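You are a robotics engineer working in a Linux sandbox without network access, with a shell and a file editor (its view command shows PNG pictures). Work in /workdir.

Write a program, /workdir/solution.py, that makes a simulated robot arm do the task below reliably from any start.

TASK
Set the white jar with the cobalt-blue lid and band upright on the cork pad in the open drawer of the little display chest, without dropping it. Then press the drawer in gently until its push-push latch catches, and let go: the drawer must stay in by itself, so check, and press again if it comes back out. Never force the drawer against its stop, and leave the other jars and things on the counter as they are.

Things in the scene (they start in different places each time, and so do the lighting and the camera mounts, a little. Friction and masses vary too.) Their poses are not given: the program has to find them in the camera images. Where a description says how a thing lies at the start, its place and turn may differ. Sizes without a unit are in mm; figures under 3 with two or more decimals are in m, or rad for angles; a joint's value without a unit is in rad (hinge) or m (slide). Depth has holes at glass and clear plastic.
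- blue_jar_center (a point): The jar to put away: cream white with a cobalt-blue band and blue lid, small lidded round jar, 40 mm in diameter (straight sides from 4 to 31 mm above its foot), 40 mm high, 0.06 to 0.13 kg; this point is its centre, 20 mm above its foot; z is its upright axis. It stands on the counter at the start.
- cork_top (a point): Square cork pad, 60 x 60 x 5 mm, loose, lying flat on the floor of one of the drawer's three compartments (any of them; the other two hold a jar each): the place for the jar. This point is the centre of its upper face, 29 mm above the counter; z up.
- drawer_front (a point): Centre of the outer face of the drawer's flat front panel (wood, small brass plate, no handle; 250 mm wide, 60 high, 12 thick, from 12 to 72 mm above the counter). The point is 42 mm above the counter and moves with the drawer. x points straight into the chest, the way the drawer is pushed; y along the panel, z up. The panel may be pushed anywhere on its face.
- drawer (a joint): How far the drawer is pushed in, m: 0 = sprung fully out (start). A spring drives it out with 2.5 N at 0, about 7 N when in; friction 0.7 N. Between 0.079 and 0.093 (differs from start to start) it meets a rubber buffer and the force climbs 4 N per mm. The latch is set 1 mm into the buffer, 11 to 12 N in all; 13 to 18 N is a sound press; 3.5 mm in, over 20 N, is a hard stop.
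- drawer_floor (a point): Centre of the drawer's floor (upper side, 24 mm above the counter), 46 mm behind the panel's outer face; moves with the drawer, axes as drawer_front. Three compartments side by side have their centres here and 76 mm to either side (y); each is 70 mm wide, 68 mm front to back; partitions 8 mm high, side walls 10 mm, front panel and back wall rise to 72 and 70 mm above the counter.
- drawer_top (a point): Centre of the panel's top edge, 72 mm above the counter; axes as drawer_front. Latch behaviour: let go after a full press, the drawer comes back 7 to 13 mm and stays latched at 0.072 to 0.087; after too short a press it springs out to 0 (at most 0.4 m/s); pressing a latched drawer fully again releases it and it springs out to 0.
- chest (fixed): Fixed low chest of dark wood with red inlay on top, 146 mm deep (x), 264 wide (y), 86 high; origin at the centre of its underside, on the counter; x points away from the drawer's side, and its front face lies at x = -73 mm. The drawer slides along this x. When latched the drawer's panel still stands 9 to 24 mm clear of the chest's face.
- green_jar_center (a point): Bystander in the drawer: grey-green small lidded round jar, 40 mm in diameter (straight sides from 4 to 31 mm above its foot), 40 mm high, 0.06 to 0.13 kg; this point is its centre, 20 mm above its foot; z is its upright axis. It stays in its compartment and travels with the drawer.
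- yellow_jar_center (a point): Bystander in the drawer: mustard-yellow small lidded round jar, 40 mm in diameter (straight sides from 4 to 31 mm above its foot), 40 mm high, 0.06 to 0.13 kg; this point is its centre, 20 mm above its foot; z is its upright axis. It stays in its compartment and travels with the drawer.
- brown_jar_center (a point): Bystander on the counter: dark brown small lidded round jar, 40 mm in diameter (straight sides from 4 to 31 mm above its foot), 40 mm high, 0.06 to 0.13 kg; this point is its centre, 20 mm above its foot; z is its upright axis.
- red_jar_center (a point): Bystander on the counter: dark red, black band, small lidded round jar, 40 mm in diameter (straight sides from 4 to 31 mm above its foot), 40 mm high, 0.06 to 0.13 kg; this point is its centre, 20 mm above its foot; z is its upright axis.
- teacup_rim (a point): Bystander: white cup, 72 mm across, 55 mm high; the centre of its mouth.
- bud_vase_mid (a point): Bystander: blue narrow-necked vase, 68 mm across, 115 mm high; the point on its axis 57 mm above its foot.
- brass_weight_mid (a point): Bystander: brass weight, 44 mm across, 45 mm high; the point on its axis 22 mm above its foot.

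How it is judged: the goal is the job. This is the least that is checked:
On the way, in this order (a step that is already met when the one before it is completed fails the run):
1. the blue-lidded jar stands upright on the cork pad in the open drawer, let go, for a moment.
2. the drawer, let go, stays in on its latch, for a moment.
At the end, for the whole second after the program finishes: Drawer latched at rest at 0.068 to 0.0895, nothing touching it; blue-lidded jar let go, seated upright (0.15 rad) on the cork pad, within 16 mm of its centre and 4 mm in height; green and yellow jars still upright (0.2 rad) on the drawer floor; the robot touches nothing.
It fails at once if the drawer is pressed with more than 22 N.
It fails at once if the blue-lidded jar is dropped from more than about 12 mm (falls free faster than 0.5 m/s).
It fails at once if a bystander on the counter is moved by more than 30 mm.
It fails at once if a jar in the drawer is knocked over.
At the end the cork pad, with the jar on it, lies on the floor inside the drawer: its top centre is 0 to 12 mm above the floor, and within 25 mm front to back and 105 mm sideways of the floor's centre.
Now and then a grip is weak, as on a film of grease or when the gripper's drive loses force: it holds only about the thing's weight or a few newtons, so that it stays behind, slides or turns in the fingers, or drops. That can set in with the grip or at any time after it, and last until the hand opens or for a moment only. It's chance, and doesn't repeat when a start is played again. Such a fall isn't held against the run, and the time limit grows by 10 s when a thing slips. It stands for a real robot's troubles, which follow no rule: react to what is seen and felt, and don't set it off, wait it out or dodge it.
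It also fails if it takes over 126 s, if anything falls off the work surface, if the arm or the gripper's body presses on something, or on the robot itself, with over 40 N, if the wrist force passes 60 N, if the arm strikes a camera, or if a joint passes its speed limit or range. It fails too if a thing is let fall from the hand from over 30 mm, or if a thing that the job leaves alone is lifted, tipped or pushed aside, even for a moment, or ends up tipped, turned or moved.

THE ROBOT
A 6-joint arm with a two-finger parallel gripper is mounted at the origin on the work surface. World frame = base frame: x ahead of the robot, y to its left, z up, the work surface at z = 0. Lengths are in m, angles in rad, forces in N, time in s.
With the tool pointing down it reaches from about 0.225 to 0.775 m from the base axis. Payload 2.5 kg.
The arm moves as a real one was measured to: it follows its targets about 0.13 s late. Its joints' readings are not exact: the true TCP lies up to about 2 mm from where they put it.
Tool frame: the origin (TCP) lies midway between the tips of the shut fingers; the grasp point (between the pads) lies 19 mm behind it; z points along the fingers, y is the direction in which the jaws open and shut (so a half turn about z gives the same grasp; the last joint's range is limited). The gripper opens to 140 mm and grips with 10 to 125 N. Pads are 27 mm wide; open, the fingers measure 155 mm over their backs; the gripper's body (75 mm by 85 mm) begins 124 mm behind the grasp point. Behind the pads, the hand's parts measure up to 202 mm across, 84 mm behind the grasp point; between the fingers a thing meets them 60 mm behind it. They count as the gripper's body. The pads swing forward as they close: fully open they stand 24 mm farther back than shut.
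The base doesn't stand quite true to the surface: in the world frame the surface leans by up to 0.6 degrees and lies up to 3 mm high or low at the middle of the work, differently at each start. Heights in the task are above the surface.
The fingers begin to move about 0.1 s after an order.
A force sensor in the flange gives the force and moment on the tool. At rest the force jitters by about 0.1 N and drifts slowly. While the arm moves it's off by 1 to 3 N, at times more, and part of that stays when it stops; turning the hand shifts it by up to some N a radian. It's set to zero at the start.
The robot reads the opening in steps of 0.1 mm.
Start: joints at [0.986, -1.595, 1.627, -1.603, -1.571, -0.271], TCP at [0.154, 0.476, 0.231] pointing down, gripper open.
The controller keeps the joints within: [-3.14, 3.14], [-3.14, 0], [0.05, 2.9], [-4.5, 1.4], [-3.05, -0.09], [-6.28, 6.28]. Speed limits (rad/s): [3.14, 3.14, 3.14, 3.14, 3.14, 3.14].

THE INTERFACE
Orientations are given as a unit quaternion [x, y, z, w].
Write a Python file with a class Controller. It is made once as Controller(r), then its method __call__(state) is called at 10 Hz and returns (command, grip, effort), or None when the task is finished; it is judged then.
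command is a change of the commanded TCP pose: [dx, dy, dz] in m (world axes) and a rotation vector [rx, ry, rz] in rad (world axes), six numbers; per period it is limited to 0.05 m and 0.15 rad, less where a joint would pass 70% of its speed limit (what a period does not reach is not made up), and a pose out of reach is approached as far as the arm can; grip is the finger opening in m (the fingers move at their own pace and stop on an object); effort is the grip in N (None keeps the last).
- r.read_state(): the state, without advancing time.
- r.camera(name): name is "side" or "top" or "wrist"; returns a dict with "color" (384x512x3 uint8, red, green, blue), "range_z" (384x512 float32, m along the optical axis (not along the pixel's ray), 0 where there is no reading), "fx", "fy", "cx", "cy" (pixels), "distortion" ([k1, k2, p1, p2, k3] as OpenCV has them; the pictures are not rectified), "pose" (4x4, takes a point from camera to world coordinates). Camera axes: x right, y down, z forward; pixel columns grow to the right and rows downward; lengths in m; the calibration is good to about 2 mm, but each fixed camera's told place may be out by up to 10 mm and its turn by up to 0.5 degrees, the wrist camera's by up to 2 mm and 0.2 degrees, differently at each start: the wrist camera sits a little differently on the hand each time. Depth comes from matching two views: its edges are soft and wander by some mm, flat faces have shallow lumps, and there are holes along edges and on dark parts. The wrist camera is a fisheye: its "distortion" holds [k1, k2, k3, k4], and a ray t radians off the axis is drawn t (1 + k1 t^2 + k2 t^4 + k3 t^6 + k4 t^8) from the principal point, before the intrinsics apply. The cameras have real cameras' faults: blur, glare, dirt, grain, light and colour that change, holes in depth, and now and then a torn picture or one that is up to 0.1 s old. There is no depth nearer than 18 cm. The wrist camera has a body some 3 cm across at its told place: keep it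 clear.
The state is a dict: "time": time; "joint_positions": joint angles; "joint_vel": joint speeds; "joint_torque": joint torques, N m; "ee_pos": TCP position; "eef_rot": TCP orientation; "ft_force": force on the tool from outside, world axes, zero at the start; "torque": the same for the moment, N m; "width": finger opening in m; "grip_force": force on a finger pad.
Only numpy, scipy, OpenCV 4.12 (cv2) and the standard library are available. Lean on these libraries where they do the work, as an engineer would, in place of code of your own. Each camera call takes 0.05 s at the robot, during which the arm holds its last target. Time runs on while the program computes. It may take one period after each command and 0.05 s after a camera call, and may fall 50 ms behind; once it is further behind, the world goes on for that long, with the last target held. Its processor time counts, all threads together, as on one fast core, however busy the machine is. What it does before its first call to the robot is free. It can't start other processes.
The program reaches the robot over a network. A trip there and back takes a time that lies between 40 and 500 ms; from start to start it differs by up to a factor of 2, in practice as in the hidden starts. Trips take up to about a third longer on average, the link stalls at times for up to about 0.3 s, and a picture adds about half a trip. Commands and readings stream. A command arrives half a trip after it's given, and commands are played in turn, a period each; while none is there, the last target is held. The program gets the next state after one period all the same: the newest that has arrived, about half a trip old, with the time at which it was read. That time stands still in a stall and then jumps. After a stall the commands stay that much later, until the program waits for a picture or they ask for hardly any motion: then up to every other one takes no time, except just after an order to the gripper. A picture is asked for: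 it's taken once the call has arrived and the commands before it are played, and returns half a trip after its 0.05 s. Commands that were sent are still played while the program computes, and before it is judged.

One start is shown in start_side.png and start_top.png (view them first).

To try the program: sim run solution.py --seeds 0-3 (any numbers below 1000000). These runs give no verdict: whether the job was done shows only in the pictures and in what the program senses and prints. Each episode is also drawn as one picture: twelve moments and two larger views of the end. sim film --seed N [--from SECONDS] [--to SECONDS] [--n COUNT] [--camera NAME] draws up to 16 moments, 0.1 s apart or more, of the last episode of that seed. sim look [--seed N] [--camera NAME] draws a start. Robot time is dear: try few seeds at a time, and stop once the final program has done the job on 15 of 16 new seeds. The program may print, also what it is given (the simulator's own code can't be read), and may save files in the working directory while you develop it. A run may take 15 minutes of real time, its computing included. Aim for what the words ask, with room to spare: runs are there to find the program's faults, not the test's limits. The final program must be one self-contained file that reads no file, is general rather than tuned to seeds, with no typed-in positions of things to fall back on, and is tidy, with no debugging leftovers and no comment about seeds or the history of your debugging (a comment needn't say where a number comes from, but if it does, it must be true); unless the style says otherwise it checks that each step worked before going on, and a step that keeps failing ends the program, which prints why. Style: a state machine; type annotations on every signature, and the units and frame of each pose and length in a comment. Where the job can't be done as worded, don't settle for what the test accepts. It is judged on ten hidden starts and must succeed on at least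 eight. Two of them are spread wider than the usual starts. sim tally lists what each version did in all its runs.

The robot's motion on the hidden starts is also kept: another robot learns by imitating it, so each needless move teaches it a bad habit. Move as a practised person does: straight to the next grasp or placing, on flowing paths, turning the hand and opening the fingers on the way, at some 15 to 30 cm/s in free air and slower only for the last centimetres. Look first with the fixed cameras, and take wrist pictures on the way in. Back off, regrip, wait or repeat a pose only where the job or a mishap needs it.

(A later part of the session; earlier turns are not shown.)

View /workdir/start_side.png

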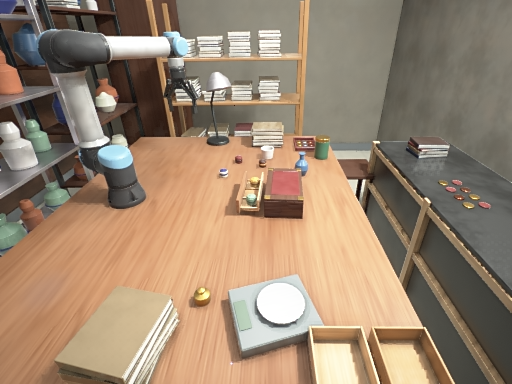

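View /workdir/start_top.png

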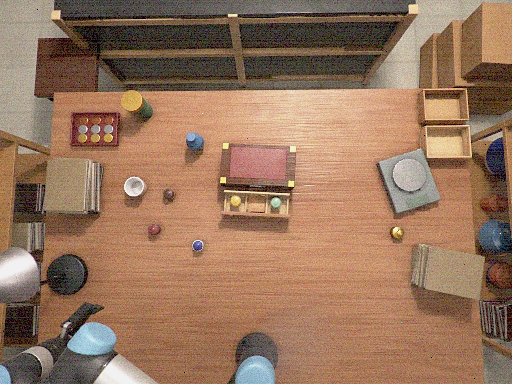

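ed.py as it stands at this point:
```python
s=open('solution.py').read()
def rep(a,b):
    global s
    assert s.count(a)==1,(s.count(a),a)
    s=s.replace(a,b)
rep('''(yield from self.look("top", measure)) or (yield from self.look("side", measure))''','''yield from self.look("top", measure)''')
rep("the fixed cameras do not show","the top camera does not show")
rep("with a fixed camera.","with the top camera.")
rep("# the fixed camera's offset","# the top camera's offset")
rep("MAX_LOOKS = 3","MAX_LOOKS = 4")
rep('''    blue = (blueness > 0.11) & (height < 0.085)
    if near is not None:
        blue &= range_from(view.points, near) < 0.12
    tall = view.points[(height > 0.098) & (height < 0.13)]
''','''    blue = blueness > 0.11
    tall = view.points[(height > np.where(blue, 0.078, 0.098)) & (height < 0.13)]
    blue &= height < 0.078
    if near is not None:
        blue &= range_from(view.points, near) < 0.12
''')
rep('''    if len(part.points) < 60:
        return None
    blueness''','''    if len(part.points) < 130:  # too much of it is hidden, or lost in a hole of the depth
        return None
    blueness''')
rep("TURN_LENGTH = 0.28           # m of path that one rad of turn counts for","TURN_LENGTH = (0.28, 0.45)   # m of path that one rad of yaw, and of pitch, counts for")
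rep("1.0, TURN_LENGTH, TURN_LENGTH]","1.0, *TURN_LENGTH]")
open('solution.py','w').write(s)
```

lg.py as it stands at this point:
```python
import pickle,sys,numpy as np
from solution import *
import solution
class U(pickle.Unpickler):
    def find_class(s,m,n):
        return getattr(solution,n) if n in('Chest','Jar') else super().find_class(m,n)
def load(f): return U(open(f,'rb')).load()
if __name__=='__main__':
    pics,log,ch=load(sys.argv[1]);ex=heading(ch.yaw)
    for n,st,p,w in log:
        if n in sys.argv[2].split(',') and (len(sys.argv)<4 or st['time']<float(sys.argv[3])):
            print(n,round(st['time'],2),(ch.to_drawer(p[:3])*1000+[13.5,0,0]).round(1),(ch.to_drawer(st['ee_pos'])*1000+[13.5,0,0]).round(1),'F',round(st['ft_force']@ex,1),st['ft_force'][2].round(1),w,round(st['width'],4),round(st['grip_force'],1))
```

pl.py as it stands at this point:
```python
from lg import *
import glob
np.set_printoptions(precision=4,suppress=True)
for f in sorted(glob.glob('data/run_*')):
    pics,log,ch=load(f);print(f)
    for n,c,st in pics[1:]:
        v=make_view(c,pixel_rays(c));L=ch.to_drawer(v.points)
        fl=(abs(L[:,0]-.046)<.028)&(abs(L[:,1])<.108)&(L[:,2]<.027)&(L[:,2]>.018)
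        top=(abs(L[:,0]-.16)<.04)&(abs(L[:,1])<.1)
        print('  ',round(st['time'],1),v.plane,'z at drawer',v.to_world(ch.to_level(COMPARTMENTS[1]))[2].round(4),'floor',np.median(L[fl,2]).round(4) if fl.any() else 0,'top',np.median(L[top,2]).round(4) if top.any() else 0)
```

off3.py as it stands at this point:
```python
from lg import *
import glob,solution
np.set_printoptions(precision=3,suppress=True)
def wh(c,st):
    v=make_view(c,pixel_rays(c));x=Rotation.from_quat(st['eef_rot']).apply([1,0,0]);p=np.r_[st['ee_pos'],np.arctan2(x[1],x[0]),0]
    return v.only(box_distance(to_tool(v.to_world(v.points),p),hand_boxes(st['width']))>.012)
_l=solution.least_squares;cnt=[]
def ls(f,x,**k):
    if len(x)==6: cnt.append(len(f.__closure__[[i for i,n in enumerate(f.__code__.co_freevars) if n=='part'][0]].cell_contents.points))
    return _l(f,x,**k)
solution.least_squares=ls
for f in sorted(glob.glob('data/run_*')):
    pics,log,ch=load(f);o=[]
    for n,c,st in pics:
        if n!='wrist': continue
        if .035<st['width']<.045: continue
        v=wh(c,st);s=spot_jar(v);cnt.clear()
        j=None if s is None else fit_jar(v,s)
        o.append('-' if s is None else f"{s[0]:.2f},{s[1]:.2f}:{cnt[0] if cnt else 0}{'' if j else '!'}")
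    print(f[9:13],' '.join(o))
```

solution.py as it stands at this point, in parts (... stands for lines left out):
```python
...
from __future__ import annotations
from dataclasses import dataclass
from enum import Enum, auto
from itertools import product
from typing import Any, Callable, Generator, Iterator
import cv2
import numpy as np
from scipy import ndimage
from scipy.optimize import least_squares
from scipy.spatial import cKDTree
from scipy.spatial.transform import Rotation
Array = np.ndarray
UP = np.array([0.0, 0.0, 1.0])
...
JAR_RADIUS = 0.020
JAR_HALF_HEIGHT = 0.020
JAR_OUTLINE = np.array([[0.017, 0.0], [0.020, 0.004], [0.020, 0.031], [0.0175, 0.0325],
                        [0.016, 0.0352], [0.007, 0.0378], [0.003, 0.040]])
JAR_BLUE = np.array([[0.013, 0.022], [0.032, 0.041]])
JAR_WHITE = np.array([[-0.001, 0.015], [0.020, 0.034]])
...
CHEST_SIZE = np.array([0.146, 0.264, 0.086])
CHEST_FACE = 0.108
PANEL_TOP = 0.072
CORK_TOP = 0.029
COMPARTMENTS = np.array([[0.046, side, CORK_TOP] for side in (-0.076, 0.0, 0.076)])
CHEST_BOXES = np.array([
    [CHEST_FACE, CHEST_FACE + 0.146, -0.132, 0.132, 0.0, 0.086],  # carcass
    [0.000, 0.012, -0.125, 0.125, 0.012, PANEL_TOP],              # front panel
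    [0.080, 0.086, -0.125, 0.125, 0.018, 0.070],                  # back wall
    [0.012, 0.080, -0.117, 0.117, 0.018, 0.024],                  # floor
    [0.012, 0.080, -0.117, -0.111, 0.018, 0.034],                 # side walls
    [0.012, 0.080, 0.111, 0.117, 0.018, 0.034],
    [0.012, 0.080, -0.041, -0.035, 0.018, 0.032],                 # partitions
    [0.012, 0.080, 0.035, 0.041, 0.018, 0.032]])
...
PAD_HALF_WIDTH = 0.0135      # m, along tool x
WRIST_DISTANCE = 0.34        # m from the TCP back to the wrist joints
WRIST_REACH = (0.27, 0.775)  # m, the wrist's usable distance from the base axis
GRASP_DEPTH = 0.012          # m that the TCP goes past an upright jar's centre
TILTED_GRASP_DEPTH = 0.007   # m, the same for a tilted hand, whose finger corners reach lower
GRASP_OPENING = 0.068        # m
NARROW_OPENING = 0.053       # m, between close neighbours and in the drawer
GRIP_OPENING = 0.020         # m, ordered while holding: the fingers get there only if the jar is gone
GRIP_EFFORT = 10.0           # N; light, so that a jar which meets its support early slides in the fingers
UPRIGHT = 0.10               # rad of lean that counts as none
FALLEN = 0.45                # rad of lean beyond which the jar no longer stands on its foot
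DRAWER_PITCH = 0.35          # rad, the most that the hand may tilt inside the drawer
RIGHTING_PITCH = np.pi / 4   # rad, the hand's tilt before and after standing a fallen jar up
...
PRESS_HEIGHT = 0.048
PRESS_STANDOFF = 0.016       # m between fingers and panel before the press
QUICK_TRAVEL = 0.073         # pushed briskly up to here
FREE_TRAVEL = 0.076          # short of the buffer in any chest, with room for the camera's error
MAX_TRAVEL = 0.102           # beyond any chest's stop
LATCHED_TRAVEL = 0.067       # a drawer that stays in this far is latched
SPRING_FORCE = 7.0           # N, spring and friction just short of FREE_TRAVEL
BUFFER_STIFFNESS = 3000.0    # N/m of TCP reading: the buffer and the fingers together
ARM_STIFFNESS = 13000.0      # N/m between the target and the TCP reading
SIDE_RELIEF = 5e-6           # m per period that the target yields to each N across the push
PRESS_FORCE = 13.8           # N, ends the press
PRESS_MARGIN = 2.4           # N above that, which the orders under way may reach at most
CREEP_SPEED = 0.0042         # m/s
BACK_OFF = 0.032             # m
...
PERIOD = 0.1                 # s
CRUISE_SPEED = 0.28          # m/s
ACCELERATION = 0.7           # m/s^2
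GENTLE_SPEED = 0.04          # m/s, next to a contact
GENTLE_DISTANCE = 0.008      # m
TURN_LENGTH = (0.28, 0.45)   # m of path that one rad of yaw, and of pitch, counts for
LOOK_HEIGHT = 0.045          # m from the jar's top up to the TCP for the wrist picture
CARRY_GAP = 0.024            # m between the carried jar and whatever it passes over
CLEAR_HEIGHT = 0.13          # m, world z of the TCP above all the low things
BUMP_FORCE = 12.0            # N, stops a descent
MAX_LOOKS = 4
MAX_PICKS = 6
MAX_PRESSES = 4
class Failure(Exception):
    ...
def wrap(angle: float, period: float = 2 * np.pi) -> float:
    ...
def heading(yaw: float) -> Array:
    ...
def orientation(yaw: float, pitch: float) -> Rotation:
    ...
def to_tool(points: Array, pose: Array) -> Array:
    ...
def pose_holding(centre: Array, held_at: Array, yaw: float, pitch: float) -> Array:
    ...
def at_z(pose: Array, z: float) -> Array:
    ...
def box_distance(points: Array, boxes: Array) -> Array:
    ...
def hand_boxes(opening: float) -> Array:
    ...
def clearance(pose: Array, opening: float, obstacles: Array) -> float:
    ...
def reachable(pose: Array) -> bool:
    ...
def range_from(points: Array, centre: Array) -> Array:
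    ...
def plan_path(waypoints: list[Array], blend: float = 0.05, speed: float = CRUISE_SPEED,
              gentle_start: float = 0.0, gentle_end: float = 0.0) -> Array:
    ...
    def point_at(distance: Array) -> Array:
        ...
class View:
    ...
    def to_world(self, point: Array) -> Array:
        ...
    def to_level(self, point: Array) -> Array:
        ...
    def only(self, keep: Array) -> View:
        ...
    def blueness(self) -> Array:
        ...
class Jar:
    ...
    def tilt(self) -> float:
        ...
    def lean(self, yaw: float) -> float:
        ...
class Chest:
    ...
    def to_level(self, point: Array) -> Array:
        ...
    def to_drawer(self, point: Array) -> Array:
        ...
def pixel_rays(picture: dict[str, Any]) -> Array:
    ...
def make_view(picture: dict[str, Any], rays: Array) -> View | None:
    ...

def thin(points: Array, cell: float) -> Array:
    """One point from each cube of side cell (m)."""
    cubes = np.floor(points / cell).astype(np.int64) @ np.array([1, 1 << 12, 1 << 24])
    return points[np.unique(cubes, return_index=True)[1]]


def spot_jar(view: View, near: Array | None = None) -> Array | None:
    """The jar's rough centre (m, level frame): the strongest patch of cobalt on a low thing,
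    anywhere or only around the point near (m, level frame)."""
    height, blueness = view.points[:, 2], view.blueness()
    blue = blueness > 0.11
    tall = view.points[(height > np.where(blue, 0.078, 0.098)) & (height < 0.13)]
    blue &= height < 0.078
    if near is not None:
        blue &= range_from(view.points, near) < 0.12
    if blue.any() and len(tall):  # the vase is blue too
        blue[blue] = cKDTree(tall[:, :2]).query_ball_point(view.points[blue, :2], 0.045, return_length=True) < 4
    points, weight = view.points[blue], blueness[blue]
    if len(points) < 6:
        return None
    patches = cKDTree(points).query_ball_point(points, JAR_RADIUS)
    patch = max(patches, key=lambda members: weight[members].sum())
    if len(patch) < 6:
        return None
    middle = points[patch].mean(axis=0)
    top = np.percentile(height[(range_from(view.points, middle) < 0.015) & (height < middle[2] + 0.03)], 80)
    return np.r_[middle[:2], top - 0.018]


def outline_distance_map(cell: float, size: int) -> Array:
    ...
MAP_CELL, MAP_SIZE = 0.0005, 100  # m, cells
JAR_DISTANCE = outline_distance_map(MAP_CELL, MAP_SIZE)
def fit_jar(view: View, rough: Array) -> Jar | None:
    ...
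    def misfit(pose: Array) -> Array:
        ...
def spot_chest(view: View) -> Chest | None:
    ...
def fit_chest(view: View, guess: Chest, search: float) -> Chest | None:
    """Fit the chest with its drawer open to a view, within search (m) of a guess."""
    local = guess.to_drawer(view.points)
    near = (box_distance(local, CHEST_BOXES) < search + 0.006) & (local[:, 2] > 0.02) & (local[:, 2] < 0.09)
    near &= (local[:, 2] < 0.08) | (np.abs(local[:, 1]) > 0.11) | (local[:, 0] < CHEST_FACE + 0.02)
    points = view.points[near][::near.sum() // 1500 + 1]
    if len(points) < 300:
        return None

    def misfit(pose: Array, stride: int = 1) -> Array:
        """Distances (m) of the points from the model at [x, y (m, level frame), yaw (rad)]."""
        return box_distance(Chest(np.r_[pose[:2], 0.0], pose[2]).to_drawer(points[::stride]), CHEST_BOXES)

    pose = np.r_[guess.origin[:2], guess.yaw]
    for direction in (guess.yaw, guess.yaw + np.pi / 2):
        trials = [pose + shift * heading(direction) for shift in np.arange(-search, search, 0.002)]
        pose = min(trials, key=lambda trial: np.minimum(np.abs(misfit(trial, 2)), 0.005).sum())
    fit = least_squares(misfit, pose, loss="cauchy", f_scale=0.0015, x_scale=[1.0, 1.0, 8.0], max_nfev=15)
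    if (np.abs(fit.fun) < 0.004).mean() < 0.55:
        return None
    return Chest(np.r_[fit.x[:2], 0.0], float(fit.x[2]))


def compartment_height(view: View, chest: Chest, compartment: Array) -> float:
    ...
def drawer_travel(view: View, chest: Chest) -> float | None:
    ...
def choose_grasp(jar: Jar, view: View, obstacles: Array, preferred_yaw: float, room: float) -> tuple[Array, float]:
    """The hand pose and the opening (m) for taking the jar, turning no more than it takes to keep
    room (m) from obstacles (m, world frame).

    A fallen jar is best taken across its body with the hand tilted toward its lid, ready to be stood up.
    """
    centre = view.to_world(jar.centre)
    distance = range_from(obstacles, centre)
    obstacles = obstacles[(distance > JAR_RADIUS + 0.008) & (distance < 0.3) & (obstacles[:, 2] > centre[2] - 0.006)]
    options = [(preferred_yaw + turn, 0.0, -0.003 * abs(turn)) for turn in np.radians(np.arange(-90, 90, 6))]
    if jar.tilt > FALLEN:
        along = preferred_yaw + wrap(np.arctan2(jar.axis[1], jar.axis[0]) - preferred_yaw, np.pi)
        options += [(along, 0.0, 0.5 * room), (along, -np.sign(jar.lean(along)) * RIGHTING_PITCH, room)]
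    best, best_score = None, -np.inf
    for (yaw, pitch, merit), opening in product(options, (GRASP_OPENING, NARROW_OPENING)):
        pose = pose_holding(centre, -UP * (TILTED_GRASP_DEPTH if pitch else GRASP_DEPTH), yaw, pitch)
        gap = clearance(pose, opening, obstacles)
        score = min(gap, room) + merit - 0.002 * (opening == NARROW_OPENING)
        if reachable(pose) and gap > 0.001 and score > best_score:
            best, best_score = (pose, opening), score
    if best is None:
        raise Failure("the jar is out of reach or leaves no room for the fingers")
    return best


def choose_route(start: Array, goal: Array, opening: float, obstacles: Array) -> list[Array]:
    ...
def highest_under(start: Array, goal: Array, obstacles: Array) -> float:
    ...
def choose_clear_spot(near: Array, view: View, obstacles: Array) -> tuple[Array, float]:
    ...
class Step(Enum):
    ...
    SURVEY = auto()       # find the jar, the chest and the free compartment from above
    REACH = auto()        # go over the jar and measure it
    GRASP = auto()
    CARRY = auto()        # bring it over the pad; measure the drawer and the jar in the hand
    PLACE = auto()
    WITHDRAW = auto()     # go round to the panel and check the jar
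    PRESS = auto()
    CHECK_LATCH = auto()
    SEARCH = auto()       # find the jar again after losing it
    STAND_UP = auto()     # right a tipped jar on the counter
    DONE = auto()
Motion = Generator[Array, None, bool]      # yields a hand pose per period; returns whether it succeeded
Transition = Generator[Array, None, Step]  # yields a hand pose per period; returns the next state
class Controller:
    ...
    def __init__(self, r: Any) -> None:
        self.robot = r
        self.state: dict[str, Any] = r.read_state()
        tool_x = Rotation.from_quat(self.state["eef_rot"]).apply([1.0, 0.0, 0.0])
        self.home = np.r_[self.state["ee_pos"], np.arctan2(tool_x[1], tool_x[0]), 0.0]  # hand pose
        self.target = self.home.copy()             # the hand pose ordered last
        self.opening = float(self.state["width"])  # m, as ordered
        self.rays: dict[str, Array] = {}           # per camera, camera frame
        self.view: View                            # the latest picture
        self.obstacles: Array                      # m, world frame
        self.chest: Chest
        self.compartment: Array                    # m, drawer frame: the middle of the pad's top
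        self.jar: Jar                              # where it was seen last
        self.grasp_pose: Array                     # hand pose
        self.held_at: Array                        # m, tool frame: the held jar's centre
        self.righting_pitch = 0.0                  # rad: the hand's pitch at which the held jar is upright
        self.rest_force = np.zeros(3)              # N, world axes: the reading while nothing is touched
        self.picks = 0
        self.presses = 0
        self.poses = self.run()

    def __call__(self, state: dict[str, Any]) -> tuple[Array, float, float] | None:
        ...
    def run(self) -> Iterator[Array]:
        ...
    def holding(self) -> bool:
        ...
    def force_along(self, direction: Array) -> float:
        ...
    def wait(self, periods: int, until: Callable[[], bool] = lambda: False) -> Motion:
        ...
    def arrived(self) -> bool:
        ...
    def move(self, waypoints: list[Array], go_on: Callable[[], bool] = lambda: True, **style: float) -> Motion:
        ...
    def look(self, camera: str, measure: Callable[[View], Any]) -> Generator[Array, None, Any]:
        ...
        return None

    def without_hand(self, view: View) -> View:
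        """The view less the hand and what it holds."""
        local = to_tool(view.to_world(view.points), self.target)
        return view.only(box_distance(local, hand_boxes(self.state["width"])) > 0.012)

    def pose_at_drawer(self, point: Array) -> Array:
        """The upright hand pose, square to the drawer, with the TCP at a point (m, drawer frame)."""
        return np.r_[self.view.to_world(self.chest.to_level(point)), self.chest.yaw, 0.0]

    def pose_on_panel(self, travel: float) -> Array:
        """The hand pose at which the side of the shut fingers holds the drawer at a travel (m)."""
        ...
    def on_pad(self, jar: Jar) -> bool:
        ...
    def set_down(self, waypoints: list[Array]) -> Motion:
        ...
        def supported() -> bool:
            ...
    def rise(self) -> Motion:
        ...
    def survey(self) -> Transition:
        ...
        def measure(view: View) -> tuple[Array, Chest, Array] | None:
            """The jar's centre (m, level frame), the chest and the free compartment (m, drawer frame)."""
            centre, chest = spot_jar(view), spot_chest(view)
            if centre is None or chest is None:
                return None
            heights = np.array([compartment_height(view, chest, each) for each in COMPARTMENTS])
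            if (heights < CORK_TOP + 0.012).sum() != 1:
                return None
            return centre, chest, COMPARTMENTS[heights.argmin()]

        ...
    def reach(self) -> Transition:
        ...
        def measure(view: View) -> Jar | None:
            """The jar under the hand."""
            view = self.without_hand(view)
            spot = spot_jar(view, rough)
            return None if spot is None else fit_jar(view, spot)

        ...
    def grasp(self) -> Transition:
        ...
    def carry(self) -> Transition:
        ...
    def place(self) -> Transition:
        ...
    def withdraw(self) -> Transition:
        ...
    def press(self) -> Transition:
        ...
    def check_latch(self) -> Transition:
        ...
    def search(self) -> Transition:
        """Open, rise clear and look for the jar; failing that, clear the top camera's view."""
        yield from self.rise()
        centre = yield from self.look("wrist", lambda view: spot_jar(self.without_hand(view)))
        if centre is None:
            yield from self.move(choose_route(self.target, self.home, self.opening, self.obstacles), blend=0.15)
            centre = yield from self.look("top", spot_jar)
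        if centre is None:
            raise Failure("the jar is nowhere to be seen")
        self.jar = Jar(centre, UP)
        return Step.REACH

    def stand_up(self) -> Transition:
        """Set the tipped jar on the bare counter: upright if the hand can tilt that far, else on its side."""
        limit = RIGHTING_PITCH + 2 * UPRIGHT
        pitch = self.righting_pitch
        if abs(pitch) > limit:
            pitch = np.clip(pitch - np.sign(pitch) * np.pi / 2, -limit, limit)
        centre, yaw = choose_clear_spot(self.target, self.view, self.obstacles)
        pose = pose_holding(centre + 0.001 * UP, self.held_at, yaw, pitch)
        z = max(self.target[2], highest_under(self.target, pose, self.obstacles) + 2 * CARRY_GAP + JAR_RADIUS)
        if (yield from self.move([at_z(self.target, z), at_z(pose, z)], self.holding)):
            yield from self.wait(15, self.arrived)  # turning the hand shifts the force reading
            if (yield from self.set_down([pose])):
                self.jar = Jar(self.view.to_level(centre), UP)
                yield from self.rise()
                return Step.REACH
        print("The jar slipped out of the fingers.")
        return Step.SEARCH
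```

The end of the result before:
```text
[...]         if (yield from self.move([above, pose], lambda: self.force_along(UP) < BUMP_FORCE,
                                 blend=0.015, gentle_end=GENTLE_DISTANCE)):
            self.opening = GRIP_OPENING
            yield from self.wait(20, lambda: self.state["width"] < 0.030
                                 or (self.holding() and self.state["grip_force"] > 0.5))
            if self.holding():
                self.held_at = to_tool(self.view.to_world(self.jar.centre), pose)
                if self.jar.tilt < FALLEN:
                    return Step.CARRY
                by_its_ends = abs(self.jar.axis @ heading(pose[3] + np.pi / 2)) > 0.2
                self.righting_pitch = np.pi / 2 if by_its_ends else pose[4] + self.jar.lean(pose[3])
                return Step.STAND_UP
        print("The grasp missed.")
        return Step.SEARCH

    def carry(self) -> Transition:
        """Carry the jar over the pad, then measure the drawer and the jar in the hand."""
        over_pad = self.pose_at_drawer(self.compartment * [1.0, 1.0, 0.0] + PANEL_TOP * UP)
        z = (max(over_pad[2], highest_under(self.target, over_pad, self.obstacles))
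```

```bash
cd /workdir; cat > ed.py <<'E'
s=open('solution.py').read()
def rep(a,b):
    global s
    assert s.count(a)==1,(s.count(a),a)
    s=s.replace(a,b)
rep('''def spot_jar(view: View, near: Array | None = None) -> Array | None:
    """The jar's rough centre (m, level frame): the strongest patch of cobalt on a low thing,
    anywhere or only around the point near (m, level frame)."""
''','''def spot_jar(view: View, allowed: Array | bool = True) -> Array | None:
    """The jar's rough centre (m, level frame): the strongest patch of cobalt on a low thing,
    among the points that the mask allows."""
''')
rep('''    blue &= height < 0.078
    if near is not None:
        blue &= range_from(view.points, near) < 0.12
''','''    blue &= (height < 0.078) & allowed
''')
rep("view.points[blue], blueness[blue]","view.points[blue], (blueness[blue] - 0.1) ** 2")
rep("spot_jar(view, rough)","spot_jar(view, (range_from(view.points, rough) < 0.12) & self.off_bystanders(view))")
rep('''    def pose_at_drawer(''','''    def off_bystanders(self, view: View) -> Array:
        """Mask of the view's points that lie in the drawer or clear of every surveyed thing's footprint."""
        x, y, _ = self.chest.to_drawer(self.obstacles).T
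        bystanders = self.obstacles[(x < -0.02) | (x > CHEST_FACE) | (np.abs(y) > 0.14), :2]
        return cKDTree(bystanders).query(view.points[:, :2], distance_upper_bound=0.012)[0] > 0.012

    def pose_at_drawer(''')
rep('''        yield from self.rise()
        centre = yield from self.look("wrist", lambda view: spot_jar(self.without_hand(view)))
''','''        def measure(view: View) -> Array | None:
            """The jar's rough centre (m, level frame) in a wrist view."""
            view = self.without_hand(view)
            return spot_jar(view, self.off_bystanders(view))

        yield from self.rise()
        centre = yield from self.look("wrist", measure)
''')
rep("        self.grasp_pose: Array                     # hand pose\n","")
rep('''    near &= (local[:, 2] < 0.08) |''','''    # The middle of the chest's flat top says nothing about its place.
    near &= (local[:, 2] < 0.08) |''')
rep('''-0.003 * abs(turn)) for turn in np.radians(np.arange(-90, 90, 6))]
''','''-0.003 * abs(turn))  # yaw, pitch, merit as m of clearance
               for turn in np.radians(np.arange(-90, 90, 6))]
''')
rep('''The jar under the hand."""''','''The jar's pose, if it lies under the hand."""''')
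open('solution.py','w').write(s)
E
python3 ed.py; cat > off4.py <<'E'
from lg import *
import glob
np.set_printoptions(precision=2,suppress=True)
class R:
    def __init__(s,st,c): s.st=st;s.c=c
    def read_state(s): return s.st
    def camera(s,n): return s.c
for f in sorted(glob.glob('data/run_*')):
    pics,log,ch=load(f);C=Controller(R(log[0][1],pics[0][1]));list(C.survey());v=C.view;j=C.jar.centre
    def sc(p):
        if p is None: return 0
        b=v.blueness()[np.linalg.norm(v.points-p,axis=1)<.03];return round(((b[b>.11]-.1)**2).sum(),2)
    second=spot_jar(v,range_from(v.points,j)>.04);o=[]
    for k,(n,c,st) in enumerate(pics):
        if n!='wrist' or .035<st['width']<.045: continue
        x=Rotation.from_quat(st['eef_rot']).apply([1,0,0]);C.target=np.r_[st['ee_pos'],np.arctan2(x[1],x[0]),0];C.state=st
        w=C.without_hand(make_view(c,pixel_rays(c)));s=spot_jar(w,C.off_bystanders(w))
        if k==1: C.obstacles+=(s-j)*[1,1,0];C.chest=ch
        o.append('-' if s is None else f"{s[0]:.2f},{s[1]:.2f}")
    print(f[9:13],sc(j),sc(second),second,'|',' '.join(o))
E
python3 off4.py
```

```text
1144 2.72 0 None | 0.43,0.44 0.52,-0.12 -
1979 0.71 0 None | 0.50,0.34 0.48,-0.13 0.48,-0.13 0.48,-0.13 0.47,-0.14
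2563 3.14 0 None | 0.46,0.31 0.26,0.28 0.46,-0.09
3276 2.33 0 None | 0.46,0.19 0.45,0.17 0.45,0.17 0.57,0.01
3553 2.86 0 None | 0.58,0.32 0.49,-0.32 -
4053 3.66 0 None | 0.50,0.25 0.50,0.24 0.50,0.25 0.56,-0.18 -
4264 2.72 0 None | 0.43,0.44 0.52,-0.13
5427 0.53 0 None | 0.44,0.32 0.55,-0.18 0.55,-0.18 0.55,-0.18 0.55,-0.18
5672 2.89 0 None | 0.51,0.20 0.49,-0.07 -
5787 3.14 0 None | 0.46,0.31 0.46,-0.09 -
5930 3.54 0.25 [0.32 0.72 0.01] | 0.49,0.27 0.47,0.03 0.47,0.03 0.47,0.03 0.47,-0.14
6089 0.8 0 None | 0.56,0.30 0.55,0.11 0.55,0.12 0.46,0.20 0.46,0.21 0.54,-0.14 -
6230 2.72 0 None | 0.43,0.44 0.52,-0.13
6429 3.33 0 None | 0.42,0.15 0.42,0.15 0.42,0.16 0.56,-0.10 0.60,-0.11 -
6717 0.8 0 None | 0.56,0.30 0.54,-0.11 - - - - - - 0.54,-0.11 0.48,0.14 0.48,0.14 0.54,-0.14
6790 3.37 0 None | 0.43,0.45 0.51,-0.13 0.51,-0.13 0.51,-0.13 0.51,-0.13
6898 3.64 0 None | 0.47,0.20 0.47,0.18 0.47,0.18 0.38,0.24 0.37,0.24 0.52,-0.03
7283 1.76 0 None | 0.54,0.32 0.50,0.19 0.50,0.19 0.45,-0.23 -
8767 3.06 0 None | 0.50,0.38 0.58,-0.03 -
8798 2.5 0.05 [0.31 0.64 0.  ] | 0.55,0.27 0.51,-0.18 -
9873 3.14 0 None | 0.46,0.31 0.46,-0.09
9972 2.5 0.05 [0.31 0.64 0.  ] | 0.55,0.27 0.53,-0.18 0.53,-0.18 0.39,0.00 0.38,0.00 0.51,-0.18
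```

```bash
cd /workdir; python3 - <<'E'
s=open('solution.py').read()
a="            centre, chest = spot_jar(view), spot_chest(view)\n"
assert a in s
s=s.replace(a,"            at_lid_height = view.points[:, 2] > 0.028\n            centre, chest = spot_jar(view, at_lid_height), spot_chest(view)\n")
open('solution.py','w').write(s)
E
sim run solution.py --seeds 100-107
```

```text
seed 100: ran (31.3 s, 0.53 s of it while the program computed)
  peaks (forces smoothed over 0.04 s; joint_speed as a share of its limit): {'wrist_N': 15.94, 'joint_speed': 0.17}
  printed:
    Done: the jar is on the pad and the drawer is latched.
seed 101: ran (25.0 s, 0.53 s of it while the program computed)
  peaks (forces smoothed over 0.04 s; joint_speed as a share of its limit): {'wrist_N': 16.36, 'joint_speed': 0.17}
  printed:
    Done: the jar is on the pad and the drawer is latched.
seed 102: ran (22.62 s, 0.49 s of it while the program computed)
  peaks (forces smoothed over 0.04 s; joint_speed as a share of its limit): {'wrist_N': 15.99, 'joint_speed': 0.21}
  printed:
    Done: the jar is on the pad and the drawer is latched.
seed 103: ran (25.28 s, 0.47 s of it while the program computed)
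  peaks (forces smoothed over 0.04 s; joint_speed as a share of its limit): {'wrist_N': 16.64, 'joint_speed': 0.18}
  printed:
    Done: the jar is on the pad and the drawer is latched.
seed 104: ran (25.21 s, 0.5 s of it while the program computed)
  peaks (forces smoothed over 0.04 s; joint_speed as a share of its limit): {'wrist_N': 16.69, 'joint_speed': 0.17}
  printed:
    Done: the jar is on the pad and the drawer is latched.
seed 105: ran (22.54 s, 0.55 s of it while the program computed)
  peaks (forces smoothed over 0.04 s; joint_speed as a share of its limit): {'wrist_N': 16.07, 'joint_speed': 0.17}
  printed:
    Done: the jar is on the pad and the drawer is latched.
seed 106: ran (24.66 s, 0.53 s of it while the program computed)
  peaks (forces smoothed over 0.04 s; joint_speed as a share of its limit): {'wrist_N': 16.49, 'joint_speed': 0.19}
  printed:
    Done: the jar is on the pad and the drawer is latched.
seed 107: ran (24.72 s, 0.5 s of it while the program computed)
  peaks (forces smoothed over 0.04 s; joint_speed as a share of its limit): {'wrist_N': 16.72, 'joint_speed': 0.17}
  printed:
    Done: the jar is on the pad and the drawer is latched.
seed 100 drawn, picture: /workdir/pics/film_41_100.png
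seed 101 drawn, picture: /workdir/pics/film_41_101.png
seed 102 drawn, picture: /workdir/pics/film_41_102.png
seed 103 drawn, picture: /workdir/pics/film_41_103.png
seed 104 drawn, picture: /workdir/pics/film_41_104.png
seed 105 drawn, picture: /workdir/pics/film_41_105.png
seed 106 drawn, picture: /workdir/pics/film_41_106.png
seed 107 drawn, picture: /workdir/pics/film_41_107.png
8 run
```

```bash
cd /workdir; sim run solution.py --seeds 108-115 | grep -v drawn; sim film --seed 100 --from 0 --to 31 --n 16 --camera top
```

View /workdir/pics/film_41_100.png

```text
seed 108: ran (24.56 s, 0.53 s of it while the program computed)
  peaks (forces smoothed over 0.04 s; joint_speed as a share of its limit): {'wrist_N': 16.12, 'joint_speed': 0.19}
  printed:
    Done: the jar is on the pad and the drawer is latched.
seed 109: ran (26.13 s, 0.52 s of it while the program computed)
  peaks (forces smoothed over 0.04 s; joint_speed as a share of its limit): {'wrist_N': 15.75, 'joint_speed': 0.19}
  printed:
    Done: the jar is on the pad and the drawer is latched.
seed 110: ran (24.23 s, 0.53 s of it while the program computed)
  peaks (forces smoothed over 0.04 s; joint_speed as a share of its limit): {'wrist_N': 15.9, 'joint_speed': 0.16}
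  printed:
    Done: the jar is on the pad and the drawer is latched.
seed 111: ran (24.8 s, 0.51 s of it while the program computed)
  peaks (forces smoothed over 0.04 s; joint_speed as a share of its limit): {'wrist_N': 16.63, 'joint_speed': 0.18}
  printed:
    Done: the jar is on the pad and the drawer is latched.
seed 112: ran (23.27 s, 0.48 s of it while the program computed)
  peaks (forces smoothed over 0.04 s; joint_speed as a share of its limit): {'wrist_N': 16.56, 'joint_speed': 0.19}
  printed:
    Done: the jar is on the pad and the drawer is latched.
seed 113: ran (24.75 s, 0.44 s of it while the program computed)
  peaks (forces smoothed over 0.04 s; joint_speed as a share of its limit): {'wrist_N': 15.79, 'joint_speed': 0.21}
  printed:
    Done: the jar is on the pad and the drawer is latched.
seed 114: ran (29.42 s, 0.66 s of it while the program computed)
  peaks (forces smoothed over 0.04 s; joint_speed as a share of its limit): {'wrist_N': 15.91, 'joint_speed': 0.22}
  printed:
    The jar slipped out of the fingers.
    Done: the jar is on the pad and the drawer is latched.
seed 115: ran (28.24 s, 0.63 s of it while the program computed)
  peaks (forces smoothed over 0.04 s; joint_speed as a share of its limit): {'wrist_N': 15.86, 'joint_speed': 0.19}
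  printed:
    The jar slipped out of the fingers.
    Done: the jar is on the pad and the drawer is latched.
8 run
picture: /workdir/pics/part_3_100.png
```

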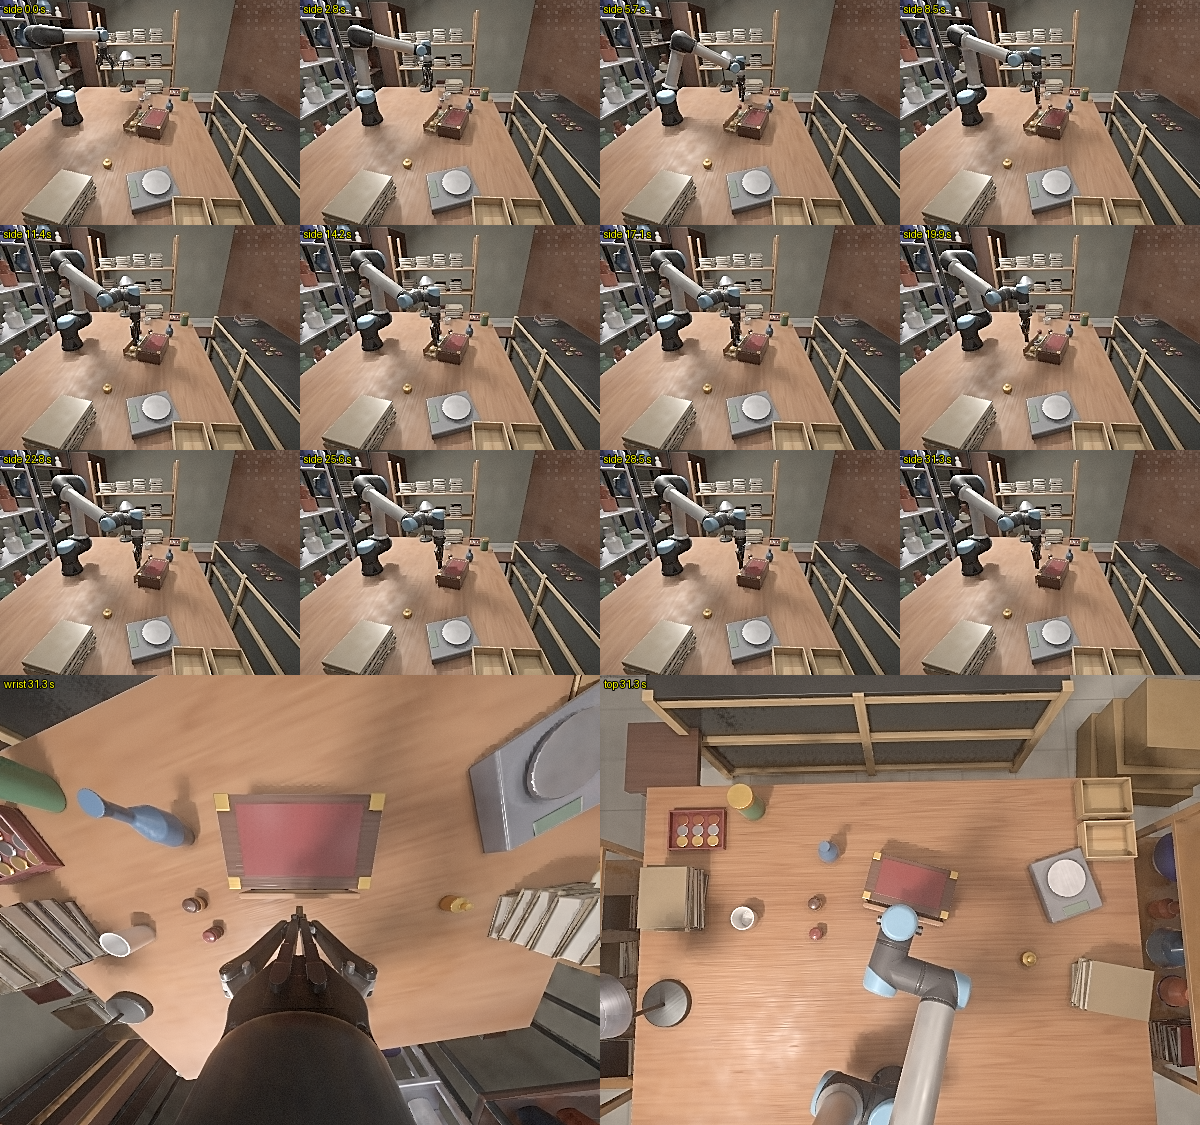

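```bash
cd /workdir; sim film --seed 100 --from 10.5 --to 19.5 --n 16 --camera wrist; python3 -c "
import cv2,numpy as np,glob,os
b=cv2.imread(max(glob.glob('pics/part*'),key=os.path.getmtime));print(b.shape)
t=[cv2.resize(b[225*(i//4)+90:225*(i//4)+145,300*(i%4)+122:300*(i%4)+177],(200,200),interpolation=cv2.INTER_CUBIC) for i in range(16)]
e=[cv2.imread(glob.glob(f'pics/film_*_{s}.png')[0])[675+90:675+290,200:400] for s in range(100,116)]
cv2.imwrite('m.png',np.vstack([np.hstack(t[:8]),np.hstack(t[8:]),np.hstack(e[:8]),np.hstack(e[8:])]))"; cat solution.py devtail.py > dev.py; sim run dev.py --seeds 100
```

View /workdir/m.png

```text
picture: /workdir/pics/part_4_100.png
(900, 1200, 3)
seed 100: ran (27.09 s, 0.54 s of it while the program computed)
  peaks (forces smoothed over 0.04 s; joint_speed as a share of its limit): {'wrist_N': 15.91, 'joint_speed': 0.17}
  printed:
    0.0 survey -> REACH 
    0.6 reach -> GRASP [0.4918 0.3801 0.0196] [-0. -0.  1.] yaw 0.40
    4.1 grasp -> CARRY held [  0.   0. -12.] pitch 0.00 w 0.0390 f 11.9
    6.1 carry -> PLACE held [ -0.4  -0.2 -11.8] pitch 0.00 w 0.0390 f 11.3
    9.8 place -> WITHDRAW 
       pad error [ 0.2 -0.4 -0.4] [0. 0. 1.]
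    12.2 withdraw -> PRESS 
    14.7 press -> CHECK_LATCH 
    24.5 check_latch -> DONE 
    Done: the jar is on the pad and the drawer is latched.
    /workdir/data/run_373778942.pkl
seed 100 drawn, picture: /workdir/pics/film_50_100.png
1 run
```

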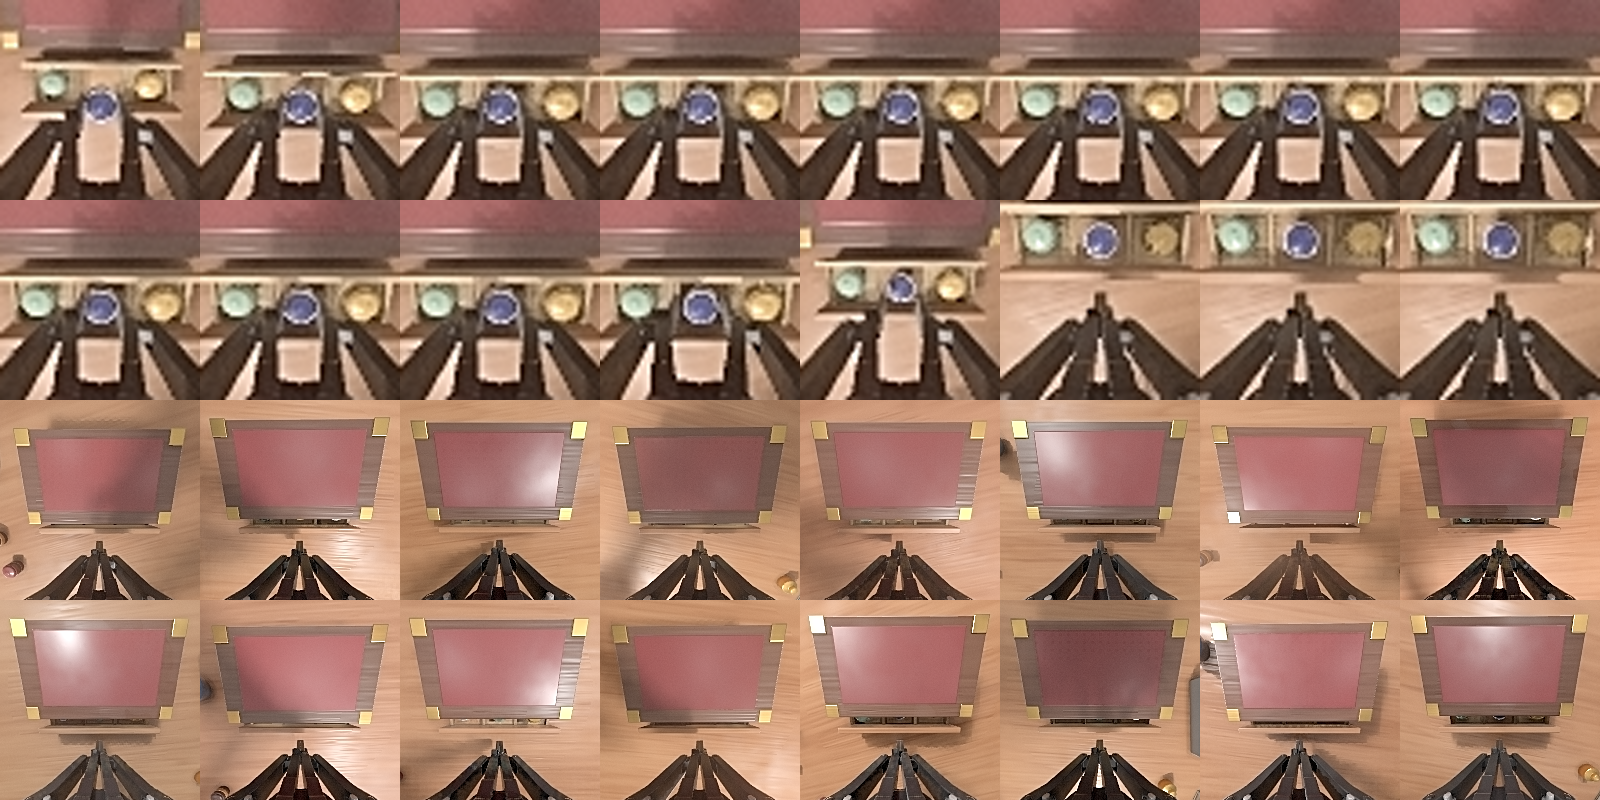

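```bash
cd /workdir; sim film --seed 114 --from 5.5 --to 20.5 --n 16 --camera wrist; sim film --seed 115 --from 5.5 --to 20.5 --n 16 --camera wrist; python3 -c "
import cv2,numpy as np,glob
r=[]
for s in (114,115):
    b=cv2.imread(glob.glob(f'pics/part_*_{s}.png')[0])
    t=[cv2.resize(b[225*(i//4)+55:225*(i//4)+155,300*(i%4)+85:300*(i%4)+205],(228,190),interpolation=cv2.INTER_CUBIC) for i in range(16)]
    r+=[np.hstack(t[:8]),np.hstack(t[8:])]
cv2.imwrite('m.png',np.vstack(r))"; sim tally | tail -20; awk 'length>120' solution.py; sed -n '/def carry/,$p' solution.py
```

View /workdir/m.png

```text
picture: /workdir/pics/part_5_114.png
picture: /workdir/pics/part_6_115.png
versions 1-4: 13 runs
version 5, dev.py: 2 runs, on seeds 2-3; peak wrist force 31 N, highest fall 0 mm, largest shift of a thing to be left alone 0 mm
version 6, dev.py: 4 runs, on seeds 3-6; peak wrist force 17 N, highest fall 0 mm, largest shift of a thing to be left alone 0 mm
version 7, dev.py: 1 runs, on seeds 7; peak wrist force 17 N, highest fall 0 mm, largest shift of a thing to be left alone 0 mm
version 8, dev.py: 3 runs, on seeds 8-10; peak wrist force 16 N, highest fall 84 mm, largest shift of a thing to be left alone 0 mm
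version 9, dev.py: 3 runs, on seeds 11-13; peak wrist force 6 N, highest fall 56 mm, largest shift of a thing to be left alone 0 mm
version 10, dev.py: 3 runs, on seeds 14-16; peak wrist force 8 N, highest fall 62 mm, largest shift of a thing to be left alone 0 mm
version 11, dev.py: 1 runs, on seeds 2; peak wrist force 12 N, highest fall 0 mm, largest shift of a thing to be left alone 0 mm
version 12, dev.py: 1 runs, on seeds 5; peak wrist force 13 N, highest fall 0 mm, largest shift of a thing to be left alone 0 mm
version 13, dev.py: 1 runs, on seeds 10; peak wrist force 8 N, highest fall 9 mm, largest shift of a thing to be left alone 0 mm
version 14, holes.py: 1 runs, on seeds 10; peak wrist force 0 N, highest fall 0 mm, largest shift of a thing to be left alone 0 mm
version 15, solution.py as it stands: 16 runs, on seeds 100-115; peak wrist force 17 N, highest fall 0 mm, largest shift of a thing to be left alone 0 mm
version 16, dev.py: 1 runs, on seeds 100; peak wrist force 16 N, highest fall 0 mm, largest shift of a thing to be left alone 0 mm
    def carry(self) -> Transition:
        """Carry the jar over the pad, then measure the drawer and the jar in the hand."""
        over_pad = self.pose_at_drawer(self.compartment * [1.0, 1.0, 0.0] + PANEL_TOP * UP)
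        z = (max(over_pad[2], highest_under(self.target, over_pad, self.obstacles))
             + CARRY_GAP + JAR_HALF_HEIGHT - GRASP_DEPTH)
        if not (yield from self.move([at_z(self.target, z), at_z(over_pad, z)], self.holding)):
            print("The jar slipped out of the fingers.")
            return Step.SEARCH

        chest = yield from self.look("wrist", lambda view: fit_chest(self.without_hand(view), self.chest, 0.02))
        if not self.holding():
            print("The jar slipped out of the fingers.")
            return Step.SEARCH
        if chest is None:
            raise Failure("the wrist camera does not show the open drawer")
        self.chest = chest
        if CORK_TOP + 0.010 < compartment_height(self.without_hand(self.view), chest, self.compartment) < np.inf:
            raise Failure("something is in the way on the pad")
        across = to_tool(self.view.to_world(self.view.points), self.target)[:, 1]
        as_grasped = self.view.to_level(self.target[:3] + orientation(*self.target[3:]).apply(self.held_at))
        jar = fit_jar(self.view.only(np.abs(across) < self.state["width"] / 2 - 0.002), as_grasped)
        if jar is None:  # felt but not seen: the check after placing will tell
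            jar = Jar(as_grasped, UP)
        self.held_at = to_tool(self.view.to_world(jar.centre), self.target)
        self.righting_pitch = 0.0 if abs(jar.lean(self.target[3])) < UPRIGHT else jar.lean(self.target[3])
        if abs(self.righting_pitch) > DRAWER_PITCH:
            print("The jar has turned in the fingers.")
            return Step.STAND_UP
        return Step.PLACE

    def place(self) -> Transition:
        """Stand the jar on the pad and let go."""
        centre = self.pose_at_drawer(self.compartment + (JAR_HALF_HEIGHT - 0.0006) * UP)[:3]
        pose = pose_holding(centre, self.held_at, self.chest.yaw, self.righting_pitch)
        if (yield from self.set_down([at_z(pose, self.target[2] - 0.015), pose])):
            return Step.WITHDRAW
        print("The jar slipped out of the fingers.")
        return Step.SEARCH

    def withdraw(self) -> Transition:
        """Arc out of the drawer to the front of its panel, shutting the fingers, and check the jar."""
        ready = self.pose_on_panel(-PRESS_STANDOFF)
        z = max(self.target[2], ready[2] - PRESS_HEIGHT + PANEL_TOP + 0.026)
        for pose in plan_path([self.target, at_z(self.target, z), at_z(ready, z), ready], blend=0.025,
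                              gentle_start=0.003):
            if pose[2] > z - 0.010:
                self.opening = 0.0
            yield pose

        seat = self.chest.to_level(self.compartment + JAR_HALF_HEIGHT * UP)
        jar = yield from self.look("wrist", lambda view: fit_jar(self.without_hand(view), seat))
        self.chest = fit_chest(self.without_hand(self.view), self.chest, 0.008) or self.chest
        if jar is None or not self.on_pad(jar):
            print("The jar does not stand on the pad.")
            return Step.SEARCH
        self.rest_force = self.state["ft_force"]
        return Step.PRESS

    def press(self) -> Transition:
        """Push the drawer in briskly, then creep into its buffer until the press is sound.

        The readings come late, so the target never leads the last reading by more than would raise
        the force to PRESS_MARGIN above the goal if the buffer began right there.
        """
        self.presses += 1
        goal = PRESS_FORCE + 0.5 * (self.presses - 1)
        cap = goal + PRESS_MARGIN
        inward = heading(self.chest.yaw)
        at_zero = self.pose_on_panel(0.0)[:3]
        if not (yield from self.move([self.pose_on_panel(QUICK_TRAVEL)], lambda: self.force_along(-inward) < goal,
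                                     speed=0.09, gentle_start=PRESS_STANDOFF + 0.004)):
            yield from self.move([self.pose_on_panel(-PRESS_STANDOFF)], speed=0.06)
            raise Failure("the drawer is blocked before its buffer")
        travel, give, spring = QUICK_TRAVEL, np.zeros(5), [SPRING_FORCE]
        for _ in range(120):
            reached = (self.state["ee_pos"] - at_zero) @ inward
            force = self.force_along(-inward)
            if QUICK_TRAVEL - 0.003 < reached < FREE_TRAVEL - 0.001:
                spring.append(force)  # the known spring force shows how far the sensor has drifted
            force -= np.clip(np.median(spring) - SPRING_FORCE, -3.0, 3.0)
            if force >= goal or travel >= MAX_TRAVEL:
                break
            allowed = max(FREE_TRAVEL, reached + cap / ARM_STIFFNESS + (cap - force) / BUFFER_STIFFNESS)
            travel = float(np.clip(allowed, travel, travel + CREEP_SPEED * PERIOD))
            contact = self.state["ft_force"] - self.rest_force
            give[:3] += SIDE_RELIEF * (contact - (contact @ inward) * inward)
            yield self.pose_on_panel(travel) + give
        yield from self.move([self.pose_on_panel(travel - BACK_OFF) + give], speed=0.07)
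        return Step.CHECK_LATCH

    def check_latch(self) -> Transition:
        """See and feel whether the drawer has stayed in, clear of the fingers."""
        travel = yield from self.look("wrist", lambda view: drawer_travel(self.without_hand(view), self.chest))
        follows = self.force_along(-heading(self.chest.yaw)) > 3.0
        if not follows and (travel is None or travel > LATCHED_TRAVEL):
            return Step.DONE
        if self.presses >= MAX_PRESSES:
            yield from self.move([self.pose_on_panel(-PRESS_STANDOFF)], speed=0.06)
            raise Failure(f"the drawer comes back out after {MAX_PRESSES} presses")
        print("The drawer came back out.")
        return Step.PRESS

    def search(self) -> Transition:
        """Open, rise clear and look for the jar; failing that, clear the top camera's view."""
        def measure(view: View) -> Array | None:
            """The jar's rough centre (m, level frame) in a wrist view."""
            view = self.without_hand(view)
            return spot_jar(view, self.off_bystanders(view))

        yield from self.rise()
        centre = yield from self.look("wrist", measure)
        if centre is None:
            yield from self.move(choose_route(self.target, self.home, self.opening, self.obstacles), blend=0.15)
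            centre = yield from self.look("top", spot_jar)
        if centre is None:
            raise Failure("the jar is nowhere to be seen")
        self.jar = Jar(centre, UP)
        return Step.REACH

    def stand_up(self) -> Transition:
        """Set the tipped jar on the bare counter: upright if the hand can tilt that far, else on its side."""
        limit = RIGHTING_PITCH + 2 * UPRIGHT
        pitch = self.righting_pitch
        if abs(pitch) > limit:
            pitch = np.clip(pitch - np.sign(pitch) * np.pi / 2, -limit, limit)
        centre, yaw = choose_clear_spot(self.target, self.view, self.obstacles)
        pose = pose_holding(centre + 0.001 * UP, self.held_at, yaw, pitch)
        z = max(self.target[2], highest_under(self.target, pose, self.obstacles) + 2 * CARRY_GAP + JAR_RADIUS)
        if (yield from self.move([at_z(self.target, z), at_z(pose, z)], self.holding)):
            yield from self.wait(15, self.arrived)  # turning the hand shifts the force reading
            if (yield from self.set_down([pose])):
                self.jar = Jar(self.view.to_level(centre), UP)
                yield from self.rise()
                return Step.REACH
        print("The jar slipped out of the fingers.")
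        return Step.SEARCH
```

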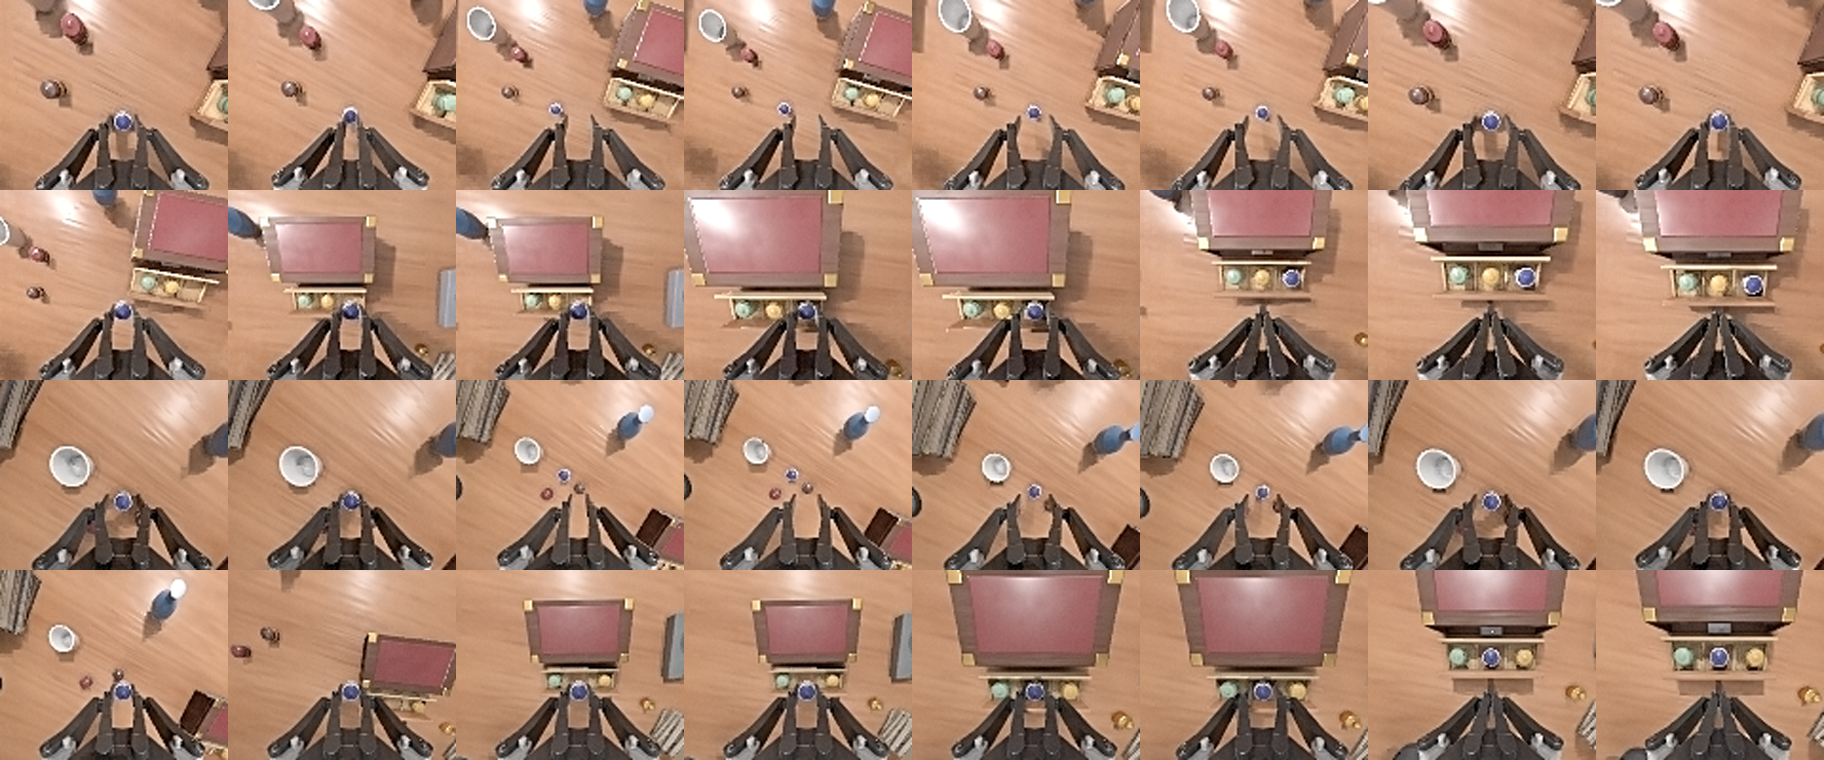

